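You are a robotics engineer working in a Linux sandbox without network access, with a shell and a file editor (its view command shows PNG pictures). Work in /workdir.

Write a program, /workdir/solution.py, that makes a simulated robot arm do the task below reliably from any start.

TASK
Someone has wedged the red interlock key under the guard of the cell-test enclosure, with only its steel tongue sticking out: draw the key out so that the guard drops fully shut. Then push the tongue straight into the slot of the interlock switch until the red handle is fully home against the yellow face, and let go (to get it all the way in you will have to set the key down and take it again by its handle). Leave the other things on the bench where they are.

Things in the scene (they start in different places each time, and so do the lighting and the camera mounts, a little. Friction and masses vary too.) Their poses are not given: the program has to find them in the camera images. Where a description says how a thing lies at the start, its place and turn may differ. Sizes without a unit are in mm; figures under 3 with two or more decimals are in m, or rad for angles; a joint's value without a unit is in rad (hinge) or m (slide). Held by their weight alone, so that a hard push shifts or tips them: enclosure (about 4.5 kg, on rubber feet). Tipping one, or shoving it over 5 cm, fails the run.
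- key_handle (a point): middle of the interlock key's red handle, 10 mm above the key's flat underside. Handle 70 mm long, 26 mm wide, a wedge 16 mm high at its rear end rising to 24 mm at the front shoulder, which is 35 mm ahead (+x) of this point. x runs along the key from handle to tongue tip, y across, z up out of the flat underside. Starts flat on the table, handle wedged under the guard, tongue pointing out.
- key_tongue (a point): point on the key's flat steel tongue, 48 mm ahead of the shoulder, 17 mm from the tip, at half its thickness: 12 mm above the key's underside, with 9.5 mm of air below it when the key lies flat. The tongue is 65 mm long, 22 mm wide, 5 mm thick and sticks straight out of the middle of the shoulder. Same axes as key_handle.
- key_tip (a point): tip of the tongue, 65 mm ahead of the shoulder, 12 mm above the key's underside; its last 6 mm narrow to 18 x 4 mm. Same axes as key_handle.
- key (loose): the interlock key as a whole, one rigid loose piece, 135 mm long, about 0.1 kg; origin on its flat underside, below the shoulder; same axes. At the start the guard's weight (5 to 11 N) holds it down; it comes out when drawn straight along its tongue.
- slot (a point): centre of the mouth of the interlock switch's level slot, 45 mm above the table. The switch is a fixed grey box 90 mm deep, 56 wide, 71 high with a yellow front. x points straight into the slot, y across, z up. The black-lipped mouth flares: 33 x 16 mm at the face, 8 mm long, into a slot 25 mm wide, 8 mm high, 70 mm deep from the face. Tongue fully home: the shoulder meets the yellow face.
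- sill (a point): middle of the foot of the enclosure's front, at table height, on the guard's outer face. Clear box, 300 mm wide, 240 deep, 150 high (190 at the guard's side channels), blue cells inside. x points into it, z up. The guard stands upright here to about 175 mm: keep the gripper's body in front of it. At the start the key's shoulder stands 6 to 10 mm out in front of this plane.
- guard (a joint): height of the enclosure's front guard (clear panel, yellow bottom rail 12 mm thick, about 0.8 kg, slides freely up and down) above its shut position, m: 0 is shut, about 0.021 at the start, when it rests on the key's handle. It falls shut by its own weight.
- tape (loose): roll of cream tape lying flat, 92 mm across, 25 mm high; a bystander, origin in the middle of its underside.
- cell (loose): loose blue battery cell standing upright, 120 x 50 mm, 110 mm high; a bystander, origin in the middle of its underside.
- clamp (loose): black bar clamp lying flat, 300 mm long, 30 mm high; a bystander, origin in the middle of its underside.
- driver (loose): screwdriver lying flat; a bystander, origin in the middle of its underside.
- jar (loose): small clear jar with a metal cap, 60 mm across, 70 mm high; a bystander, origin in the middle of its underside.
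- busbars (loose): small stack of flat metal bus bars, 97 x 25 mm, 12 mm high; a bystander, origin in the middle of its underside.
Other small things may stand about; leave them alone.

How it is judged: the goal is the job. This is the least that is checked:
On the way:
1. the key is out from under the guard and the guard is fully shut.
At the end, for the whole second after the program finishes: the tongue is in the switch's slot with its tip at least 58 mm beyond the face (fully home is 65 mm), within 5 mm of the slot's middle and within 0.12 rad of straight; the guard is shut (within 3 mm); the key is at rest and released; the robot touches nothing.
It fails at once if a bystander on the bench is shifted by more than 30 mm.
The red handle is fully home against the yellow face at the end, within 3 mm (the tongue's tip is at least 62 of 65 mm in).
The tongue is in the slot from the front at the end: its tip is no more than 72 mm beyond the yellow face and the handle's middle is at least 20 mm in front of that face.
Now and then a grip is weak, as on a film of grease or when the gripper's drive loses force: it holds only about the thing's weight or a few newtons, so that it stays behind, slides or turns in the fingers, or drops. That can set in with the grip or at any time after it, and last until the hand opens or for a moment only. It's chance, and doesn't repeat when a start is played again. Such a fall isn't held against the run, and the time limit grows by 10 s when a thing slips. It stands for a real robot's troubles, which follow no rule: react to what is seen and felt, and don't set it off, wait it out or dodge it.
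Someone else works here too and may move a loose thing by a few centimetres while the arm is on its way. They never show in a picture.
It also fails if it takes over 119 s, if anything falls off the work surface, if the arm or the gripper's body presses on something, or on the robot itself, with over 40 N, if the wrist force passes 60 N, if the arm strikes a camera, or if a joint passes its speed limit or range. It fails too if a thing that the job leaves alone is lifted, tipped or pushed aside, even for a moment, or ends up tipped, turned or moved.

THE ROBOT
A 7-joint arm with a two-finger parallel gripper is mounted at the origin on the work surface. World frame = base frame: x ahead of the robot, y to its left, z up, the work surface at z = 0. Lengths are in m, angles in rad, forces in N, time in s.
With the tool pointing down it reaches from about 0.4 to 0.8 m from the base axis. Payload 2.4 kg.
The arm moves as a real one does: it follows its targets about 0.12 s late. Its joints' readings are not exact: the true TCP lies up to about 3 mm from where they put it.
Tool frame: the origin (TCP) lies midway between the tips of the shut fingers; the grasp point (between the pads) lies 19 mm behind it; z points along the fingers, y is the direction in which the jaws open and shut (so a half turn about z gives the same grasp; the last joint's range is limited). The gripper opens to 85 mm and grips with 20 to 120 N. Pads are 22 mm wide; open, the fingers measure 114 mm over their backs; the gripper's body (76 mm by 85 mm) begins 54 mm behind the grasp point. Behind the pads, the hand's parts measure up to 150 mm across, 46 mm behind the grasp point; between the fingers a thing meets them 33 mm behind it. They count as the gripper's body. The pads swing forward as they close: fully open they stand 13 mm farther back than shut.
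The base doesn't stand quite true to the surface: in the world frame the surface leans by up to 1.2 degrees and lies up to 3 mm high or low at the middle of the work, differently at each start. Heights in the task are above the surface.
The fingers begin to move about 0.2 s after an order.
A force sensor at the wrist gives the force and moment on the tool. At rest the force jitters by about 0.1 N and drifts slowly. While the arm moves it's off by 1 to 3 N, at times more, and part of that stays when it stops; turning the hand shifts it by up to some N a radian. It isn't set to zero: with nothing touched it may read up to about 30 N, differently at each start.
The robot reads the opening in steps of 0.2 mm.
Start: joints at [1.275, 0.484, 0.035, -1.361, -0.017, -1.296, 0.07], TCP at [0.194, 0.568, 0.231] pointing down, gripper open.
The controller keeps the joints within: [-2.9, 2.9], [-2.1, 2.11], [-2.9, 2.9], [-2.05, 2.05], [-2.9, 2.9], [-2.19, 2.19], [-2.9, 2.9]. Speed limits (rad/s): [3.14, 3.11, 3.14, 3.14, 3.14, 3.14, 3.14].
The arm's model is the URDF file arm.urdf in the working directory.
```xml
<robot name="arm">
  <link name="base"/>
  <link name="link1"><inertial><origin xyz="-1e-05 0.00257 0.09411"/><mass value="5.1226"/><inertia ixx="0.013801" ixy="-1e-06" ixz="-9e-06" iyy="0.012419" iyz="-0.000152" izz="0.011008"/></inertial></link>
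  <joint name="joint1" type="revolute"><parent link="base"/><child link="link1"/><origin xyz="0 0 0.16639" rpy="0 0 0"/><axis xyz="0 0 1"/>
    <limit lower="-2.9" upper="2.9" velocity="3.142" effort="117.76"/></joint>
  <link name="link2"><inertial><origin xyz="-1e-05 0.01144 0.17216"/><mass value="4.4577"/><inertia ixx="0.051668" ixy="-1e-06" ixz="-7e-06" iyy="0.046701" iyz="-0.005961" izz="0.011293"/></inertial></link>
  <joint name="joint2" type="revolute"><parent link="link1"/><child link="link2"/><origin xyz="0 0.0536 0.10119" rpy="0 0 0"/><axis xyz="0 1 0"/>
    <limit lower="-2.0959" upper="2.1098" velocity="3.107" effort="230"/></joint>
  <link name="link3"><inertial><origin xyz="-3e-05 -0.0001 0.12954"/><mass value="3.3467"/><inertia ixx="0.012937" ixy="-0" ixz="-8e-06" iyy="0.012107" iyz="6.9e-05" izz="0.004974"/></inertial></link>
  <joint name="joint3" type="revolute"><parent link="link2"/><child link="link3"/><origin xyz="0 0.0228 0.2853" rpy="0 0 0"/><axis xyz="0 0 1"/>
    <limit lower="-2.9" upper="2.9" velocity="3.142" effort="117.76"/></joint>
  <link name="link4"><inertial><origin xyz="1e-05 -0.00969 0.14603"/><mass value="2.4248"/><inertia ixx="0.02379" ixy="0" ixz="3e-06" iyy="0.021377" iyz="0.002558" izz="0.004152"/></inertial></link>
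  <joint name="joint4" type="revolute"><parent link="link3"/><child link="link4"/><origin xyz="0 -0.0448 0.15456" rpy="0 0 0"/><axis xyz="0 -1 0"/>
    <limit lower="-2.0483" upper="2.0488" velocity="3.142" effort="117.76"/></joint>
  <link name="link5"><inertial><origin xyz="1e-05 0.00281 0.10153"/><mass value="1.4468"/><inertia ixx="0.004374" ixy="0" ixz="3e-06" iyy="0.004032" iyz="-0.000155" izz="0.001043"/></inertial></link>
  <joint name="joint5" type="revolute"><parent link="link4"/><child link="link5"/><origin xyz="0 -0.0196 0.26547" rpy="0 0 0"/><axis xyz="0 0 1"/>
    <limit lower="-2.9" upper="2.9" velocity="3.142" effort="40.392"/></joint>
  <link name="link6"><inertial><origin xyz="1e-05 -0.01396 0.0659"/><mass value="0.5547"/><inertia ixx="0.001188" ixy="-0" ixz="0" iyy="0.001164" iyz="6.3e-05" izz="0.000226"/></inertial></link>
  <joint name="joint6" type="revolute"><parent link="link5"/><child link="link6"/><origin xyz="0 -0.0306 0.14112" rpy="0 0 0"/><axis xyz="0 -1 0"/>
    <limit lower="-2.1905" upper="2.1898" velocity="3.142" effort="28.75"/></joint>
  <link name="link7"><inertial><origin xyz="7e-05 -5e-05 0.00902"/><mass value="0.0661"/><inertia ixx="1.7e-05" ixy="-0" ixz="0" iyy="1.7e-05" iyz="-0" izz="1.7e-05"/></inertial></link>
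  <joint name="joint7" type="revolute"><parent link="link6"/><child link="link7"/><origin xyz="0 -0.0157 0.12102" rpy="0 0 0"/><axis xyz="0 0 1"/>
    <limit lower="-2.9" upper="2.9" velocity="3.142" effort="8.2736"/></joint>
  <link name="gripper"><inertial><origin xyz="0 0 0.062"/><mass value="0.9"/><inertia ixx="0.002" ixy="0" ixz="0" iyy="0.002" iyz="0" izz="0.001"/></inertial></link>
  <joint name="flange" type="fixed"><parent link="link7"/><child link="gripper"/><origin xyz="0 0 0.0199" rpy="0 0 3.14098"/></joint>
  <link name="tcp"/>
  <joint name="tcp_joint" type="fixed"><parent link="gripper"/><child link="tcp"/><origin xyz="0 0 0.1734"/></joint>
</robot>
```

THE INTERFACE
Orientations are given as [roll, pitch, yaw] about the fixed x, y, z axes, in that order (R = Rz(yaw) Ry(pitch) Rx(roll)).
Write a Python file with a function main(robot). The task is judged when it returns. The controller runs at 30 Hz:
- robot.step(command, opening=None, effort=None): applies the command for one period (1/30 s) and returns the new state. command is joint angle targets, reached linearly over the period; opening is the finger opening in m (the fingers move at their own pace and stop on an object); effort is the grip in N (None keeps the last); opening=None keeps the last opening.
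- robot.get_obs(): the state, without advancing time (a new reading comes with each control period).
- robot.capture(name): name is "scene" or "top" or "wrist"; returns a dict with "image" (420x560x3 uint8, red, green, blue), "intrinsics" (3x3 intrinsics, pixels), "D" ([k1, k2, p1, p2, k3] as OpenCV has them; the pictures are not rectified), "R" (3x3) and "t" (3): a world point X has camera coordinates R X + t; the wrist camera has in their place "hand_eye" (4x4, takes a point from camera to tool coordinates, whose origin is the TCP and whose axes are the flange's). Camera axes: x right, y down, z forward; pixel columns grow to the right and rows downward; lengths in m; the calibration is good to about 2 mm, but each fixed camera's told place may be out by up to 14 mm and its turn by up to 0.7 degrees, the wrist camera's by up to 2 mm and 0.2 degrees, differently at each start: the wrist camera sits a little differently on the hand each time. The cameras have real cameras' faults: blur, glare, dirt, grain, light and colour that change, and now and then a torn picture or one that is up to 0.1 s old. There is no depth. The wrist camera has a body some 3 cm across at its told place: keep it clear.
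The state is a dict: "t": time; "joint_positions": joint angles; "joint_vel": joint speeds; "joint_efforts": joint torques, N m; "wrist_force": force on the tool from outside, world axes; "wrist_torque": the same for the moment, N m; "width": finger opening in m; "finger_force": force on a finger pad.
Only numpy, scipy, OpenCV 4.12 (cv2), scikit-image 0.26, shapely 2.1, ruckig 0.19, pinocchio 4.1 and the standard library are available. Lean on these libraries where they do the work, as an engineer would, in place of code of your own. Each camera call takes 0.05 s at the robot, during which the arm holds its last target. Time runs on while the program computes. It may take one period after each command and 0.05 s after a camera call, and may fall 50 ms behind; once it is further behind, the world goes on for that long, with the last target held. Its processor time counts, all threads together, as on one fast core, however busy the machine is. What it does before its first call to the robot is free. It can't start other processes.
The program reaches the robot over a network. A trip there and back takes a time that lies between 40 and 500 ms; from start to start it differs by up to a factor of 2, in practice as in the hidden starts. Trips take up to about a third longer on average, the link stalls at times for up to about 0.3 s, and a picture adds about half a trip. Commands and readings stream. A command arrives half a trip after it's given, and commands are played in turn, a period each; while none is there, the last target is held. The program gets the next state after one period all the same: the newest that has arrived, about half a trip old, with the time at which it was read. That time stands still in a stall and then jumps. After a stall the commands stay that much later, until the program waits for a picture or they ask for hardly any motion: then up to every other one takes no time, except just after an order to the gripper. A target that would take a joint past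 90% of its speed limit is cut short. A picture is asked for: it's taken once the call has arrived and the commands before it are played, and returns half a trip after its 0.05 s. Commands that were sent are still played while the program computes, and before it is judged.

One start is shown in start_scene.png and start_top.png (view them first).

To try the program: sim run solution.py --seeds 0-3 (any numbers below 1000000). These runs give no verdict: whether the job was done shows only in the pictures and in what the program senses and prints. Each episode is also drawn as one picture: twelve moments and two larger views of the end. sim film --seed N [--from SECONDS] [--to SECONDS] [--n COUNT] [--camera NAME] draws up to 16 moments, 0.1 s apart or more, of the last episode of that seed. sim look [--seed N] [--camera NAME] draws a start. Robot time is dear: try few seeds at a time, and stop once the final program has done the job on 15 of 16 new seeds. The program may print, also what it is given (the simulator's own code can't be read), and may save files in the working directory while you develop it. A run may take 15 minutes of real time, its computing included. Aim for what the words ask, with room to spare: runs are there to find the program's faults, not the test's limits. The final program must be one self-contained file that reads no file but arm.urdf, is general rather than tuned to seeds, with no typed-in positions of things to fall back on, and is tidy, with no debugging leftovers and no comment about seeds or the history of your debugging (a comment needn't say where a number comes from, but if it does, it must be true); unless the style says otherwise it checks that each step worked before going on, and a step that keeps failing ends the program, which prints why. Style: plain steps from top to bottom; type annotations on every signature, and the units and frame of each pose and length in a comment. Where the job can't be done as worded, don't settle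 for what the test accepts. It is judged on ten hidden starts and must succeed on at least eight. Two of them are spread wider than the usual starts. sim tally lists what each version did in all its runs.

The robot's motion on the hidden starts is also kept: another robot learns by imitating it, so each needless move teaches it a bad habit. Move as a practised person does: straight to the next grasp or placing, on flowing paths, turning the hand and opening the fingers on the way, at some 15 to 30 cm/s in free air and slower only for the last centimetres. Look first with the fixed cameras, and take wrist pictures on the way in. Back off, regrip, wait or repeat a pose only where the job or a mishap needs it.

View /workdir/start_scene.png

View /workdir/start_top.png

```bash
cd /workdir; ls -la; sim --help; sim run --help; sim look --help; sim film --help; nproc; python --version
```

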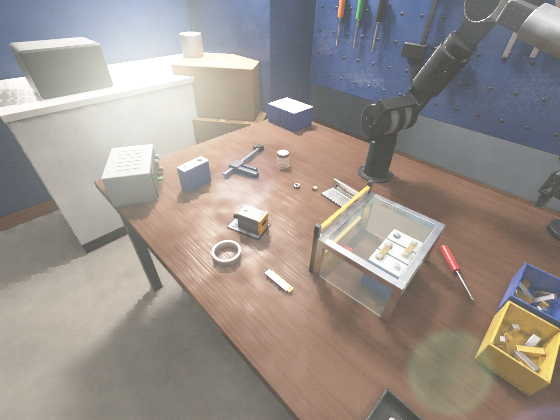

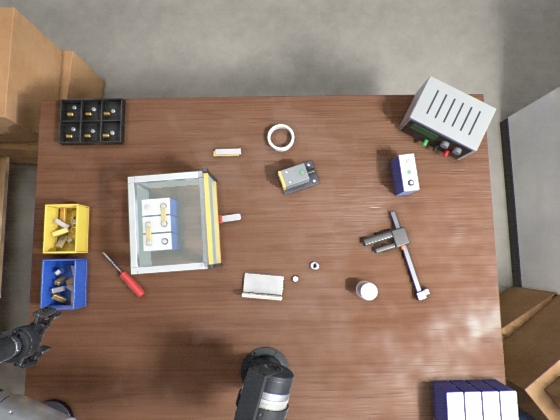

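```text
total 664
drwxr-xr-x  3 agent agent   4096 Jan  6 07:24 .
drwxr-xr-x 23 root  root    4096 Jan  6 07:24 ..
-rw-r--r--  1 agent agent   3470 Jan  1  1970 arm.urdf
drwxr-xr-x  2 agent agent   4096 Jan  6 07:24 pics
-rw-r--r--  1 agent agent 353757 Jan  1  1970 start_scene.png
-rw-r--r--  1 agent agent 305225 Jan  1  1970 start_top.png
usage: sim [-h] {run,look,film,tally} ...

positional arguments:
  {run,look,film,tally}

options:
  -h, --help            show this help message and exit
usage: sim run [-h] [--seeds SEEDS] [--film] program

positional arguments:
  program

options:
  -h, --help     show this help message and exit
  --seeds SEEDS
  --film
usage: sim look [-h] [--seed SEED] [--camera CAMERA]

options:
  -h, --help       show this help message and exit
  --seed SEED
  --camera CAMERA
usage: sim film [-h] [--seed SEED] [--from START] [--to STOP] [--n N]
                [--camera CAMERA]

options:
  -h, --help       show this help message and exit
  --seed SEED
  --from START
  --to STOP
  --n N
  --camera CAMERA
4
Python 3.13.15
```

```bash
cd /workdir; sim tally; for s in 0 1 2 3 4 5; do sim look --seed $s --camera top; done; sim look --seed 0 --camera wrist; sim look --seed 0; ls -la pics; python -c "import matplotlib" ; pip list 2>/dev/null
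```

```text
no runs yet
picture: /workdir/pics/look_1.png
picture: /workdir/pics/look_2.png
picture: /workdir/pics/look_3.png
picture: /workdir/pics/look_4.png
picture: /workdir/pics/look_5.png
picture: /workdir/pics/look_6.png
picture: /workdir/pics/look_7.png
picture: /workdir/pics/look_8.png
total 2624
drwxr-xr-x 2 agent agent   4096 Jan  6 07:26 .
drwxr-xr-x 3 agent agent   4096 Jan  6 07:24 ..
-rw-r--r-- 1 agent agent 271831 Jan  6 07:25 look_1.png
-rw-r--r-- 1 agent agent 277241 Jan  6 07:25 look_2.png
-rw-r--r-- 1 agent agent 453086 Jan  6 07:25 look_3.png
-rw-r--r-- 1 agent agent 319601 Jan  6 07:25 look_4.png
-rw-r--r-- 1 agent agent 276248 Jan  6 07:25 look_5.png
-rw-r--r-- 1 agent agent 269600 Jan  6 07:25 look_6.png
-rw-r--r-- 1 agent agent 300458 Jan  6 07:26 look_7.png
-rw-r--r-- 1 agent agent 494505 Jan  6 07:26 look_8.png
Traceback (most recent call last):
  File "<string>", line 1, in <module>
    import matplotlib
ModuleNotFoundError: No module named 'matplotlib'
```

```bash
cd /workdir; python -c "
import cv2,numpy as np
im=[cv2.imread(f'pics/look_{i}.png') for i in range(1,9)]
print([i.shape for i in im])
cv2.imwrite('m.png',np.vstack([np.hstack(im[0:3]),np.hstack(im[3:6])]))
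"
```

View /workdir/m.png

View /workdir/pics/look_7.png

View /workdir/pics/look_8.png

```text
[(420, 560, 3), (420, 560, 3), (420, 560, 3), (420, 560, 3), (420, 560, 3), (420, 560, 3), (420, 560, 3), (420, 560, 3)]
```

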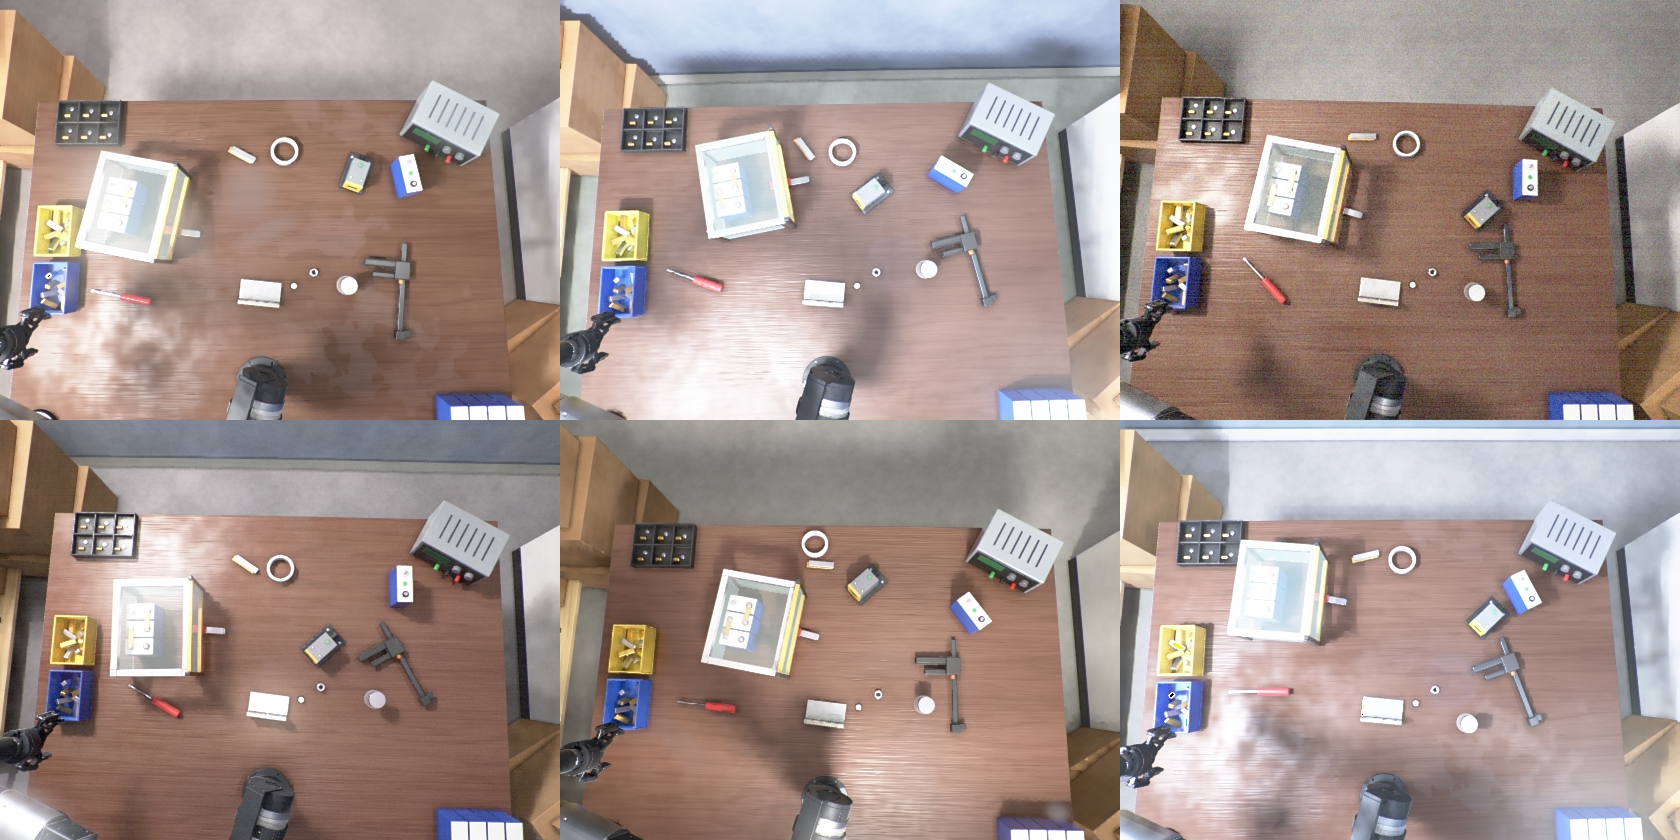

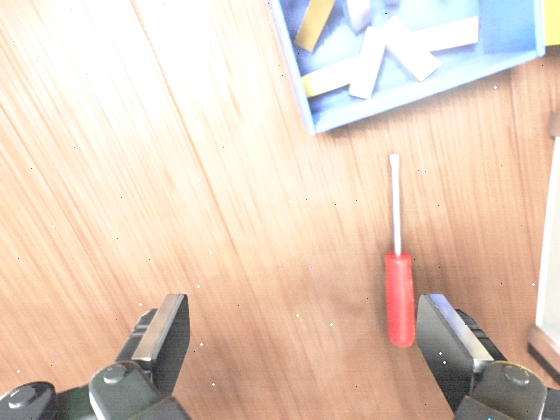

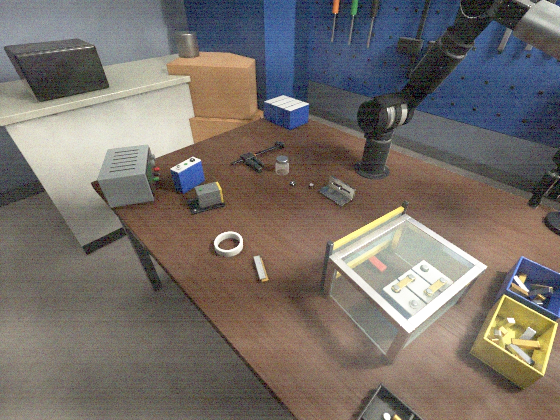

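```bash
cd /workdir; mkdir -p data; cat > probe.py <<'E'
import numpy as np, pickle, time, os
def main(robot):
    o=robot.get_obs(); print(o)
    d={}
    for n in ['top','scene','wrist','top','scene']:
        c=robot.capture(n); d.setdefault(n,[]).append(c); print(n, robot.get_obs()['t'])
    for n in d: print(n,{k:np.round(v,4).tolist() for k,v in d[n][0].items() if k!='image'})
    k=len([f for f in os.listdir('data') if f.startswith('p')])
    pickle.dump((o,d),open(f'data/p{k}_{int(time.time()*1000)%100000}.pkl','wb'))
E
time sim run probe.py --seeds 0-1; ls data
```

```text
seed 0: ran (4.12 s)
  peaks (forces smoothed over 0.04 s; joint_speed as a share of its limit): {'wrist_N': 0.04, 'joint_speed': 0.0}
  printed:
    {'t': 0.0, 'joint_positions': array([ 1.27468358,  0.4845072 ,  0.03541173, -1.36185322, -0.0170089 ,
           -1.29654719,  0.07013985]), 'joint_vel': array([-1.39968864e-03, -6.94843035e-04, -9.88856180e-04, -4.31326069e-05,
           -2.30097900e-04,  2.20618064e-03,  6.70073302e-04]), 'joint_efforts': array([-8.80881693e-02, -3.95032486e+01, -1.59834943e+00,  1.41774693e+01,
           -6.30278032e-01, -3.18908904e-02,  1.52170057e-02]), 'wrist_force': array([  7.9135472 ,  15.194539  , -25.44987606]), 'wrist_torque': array([ 0.38457572, -0.47345732, -0.16431525]), 'finger_force': 0.0, 'width': 0.085337}
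    top 0.3833
    scene 1.0
    wrist 1.525
    top 2.125
    scene 2.6
    top {'intrinsics': [[380.52, 0.0, 282.4488], [0.0, 380.03, 209.4738], [0.0, 0.0, 1.0]], 'D': [-0.0541, 0.0611, -0.001, -0.0001, -0.0206], 'R': [[-0.013, -0.9999, -0.0101], [-0.9894, 0.0143, -0.1448], [0.145, 0.0081, -0.9894]], 't': [-0.0623, 0.5591, 1.2064]}
    scene {'intrinsics': [[288.3222, 0.0, 279.5], [0.0, 288.3222, 209.5], [0.0, 0.0, 1.0]], 'D': [-0.0091, 0.0116, 0.0, 0.0, 0.0], 'R': [[-0.7026, 0.7113, 0.0226], [0.4472, 0.466, -0.7635], [-0.5535, -0.5263, -0.6454]], 't': [0.4111, -0.1699, 1.3291]}
    wrist {'intrinsics': [[390.285, 0.0, 279.7362], [0.0, 390.285, 212.3875], [0.0, 0.0, 1.0]], 'D': [0.1076, 0.0, 0.0, 0.0, 0.0], 'hand_eye': [[-0.0018, -0.9462, -0.3235, 0.0832], [1.0, -0.0022, 0.0011, -0.0077], [-0.0018, -0.3235, 0.9462, -0.1426], [0.0, 0.0, 0.0, 1.0]]}
seed 1: ran (5.75 s)
  peaks (forces smoothed over 0.04 s; joint_speed as a share of its limit): {'wrist_N': 0.02, 'joint_speed': 0.0}
  printed:
    {'t': 0.0, 'joint_positions': array([ 1.27474521,  0.48453259,  0.03538212, -1.36107425, -0.0169978 ,
           -1.29649331,  0.07008916]), 'joint_vel': array([-0.00113826, -0.00030598,  0.00139544,  0.0016239 ,  0.00060992,
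            0.00048744,  0.00065327]), 'joint_efforts': array([-6.06763640e-01, -3.89364147e+01, -1.72750266e+00,  1.66855328e+01,
           -6.44582395e-01,  1.26588686e-02,  1.49464681e-02]), 'wrist_force': array([  2.2584918 , -14.4963052 ,  -6.56288902]), 'wrist_torque': array([-0.1624143 ,  0.045616  , -0.16729286]), 'finger_force': 0.0, 'width': 0.085337}
    top 0.5917
    scene 1.55
    wrist 2.4417
    top 3.3333
    scene 4.15
    top {'intrinsics': [[380.52, 0.0, 282.4488], [0.0, 380.03, 209.4738], [0.0, 0.0, 1.0]], 'D': [-0.0541, 0.0611, -0.001, -0.0001, -0.0206], 'R': [[-0.0198, -0.9998, -0.0079], [-0.9903, 0.0207, -0.1376], [0.1377, 0.0051, -0.9905]], 't': [-0.0333, 0.5457, 1.2259]}
    scene {'intrinsics': [[288.3222, 0.0, 279.5], [0.0, 288.3222, 209.5], [0.0, 0.0, 1.0]], 'D': [-0.0091, 0.0116, 0.0, 0.0, 0.0], 'R': [[-0.6836, 0.7296, 0.0188], [0.4442, 0.4364, -0.7825], [-0.5791, -0.5265, -0.6224]], 't': [0.4043, -0.1922, 1.3048]}
    wrist {'intrinsics': [[390.285, 0.0, 279.7362], [0.0, 390.285, 212.3875], [0.0, 0.0, 1.0]], 'D': [0.1076, 0.0, 0.0, 0.0, 0.0], 'hand_eye': [[-0.0018, -0.9462, -0.3235, 0.0832], [1.0, -0.0022, 0.0011, -0.0077], [-0.0018, -0.3235, 0.9462, -0.1426], [0.0, 0.0, 0.0, 1.0]]}
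2 run
p0_97756.pkl
p1_1577.pkl

real	0m20.551s
user	0m0.058s
sys	0m0.016s
```

```bash
cd /workdir; mkdir -p looks; for i in 0 1 2 3 4 5; do cp pics/look_$((i+1)).png looks/top_$i.png; done
time (for s in $(seq 6 47); do f=$(sim look --seed $s --camera top | awk '{print $2}'); mv $f looks/top_$s.png; done)
python -c "
import cv2,numpy as np
for k in range(2):
  im=[cv2.imread(f'looks/top_{i}.png')[90:330,60:460] for i in range(k*24,k*24+24)]
  cv2.imwrite(f'm{k}.png',np.vstack([np.hstack(im[j:j+4]) for j in range(0,24,4)]))
"
```

View /workdir/m0.png

View /workdir/m1.png

```text

real	5m17.535s
user	0m2.907s
sys	0m0.867s
```

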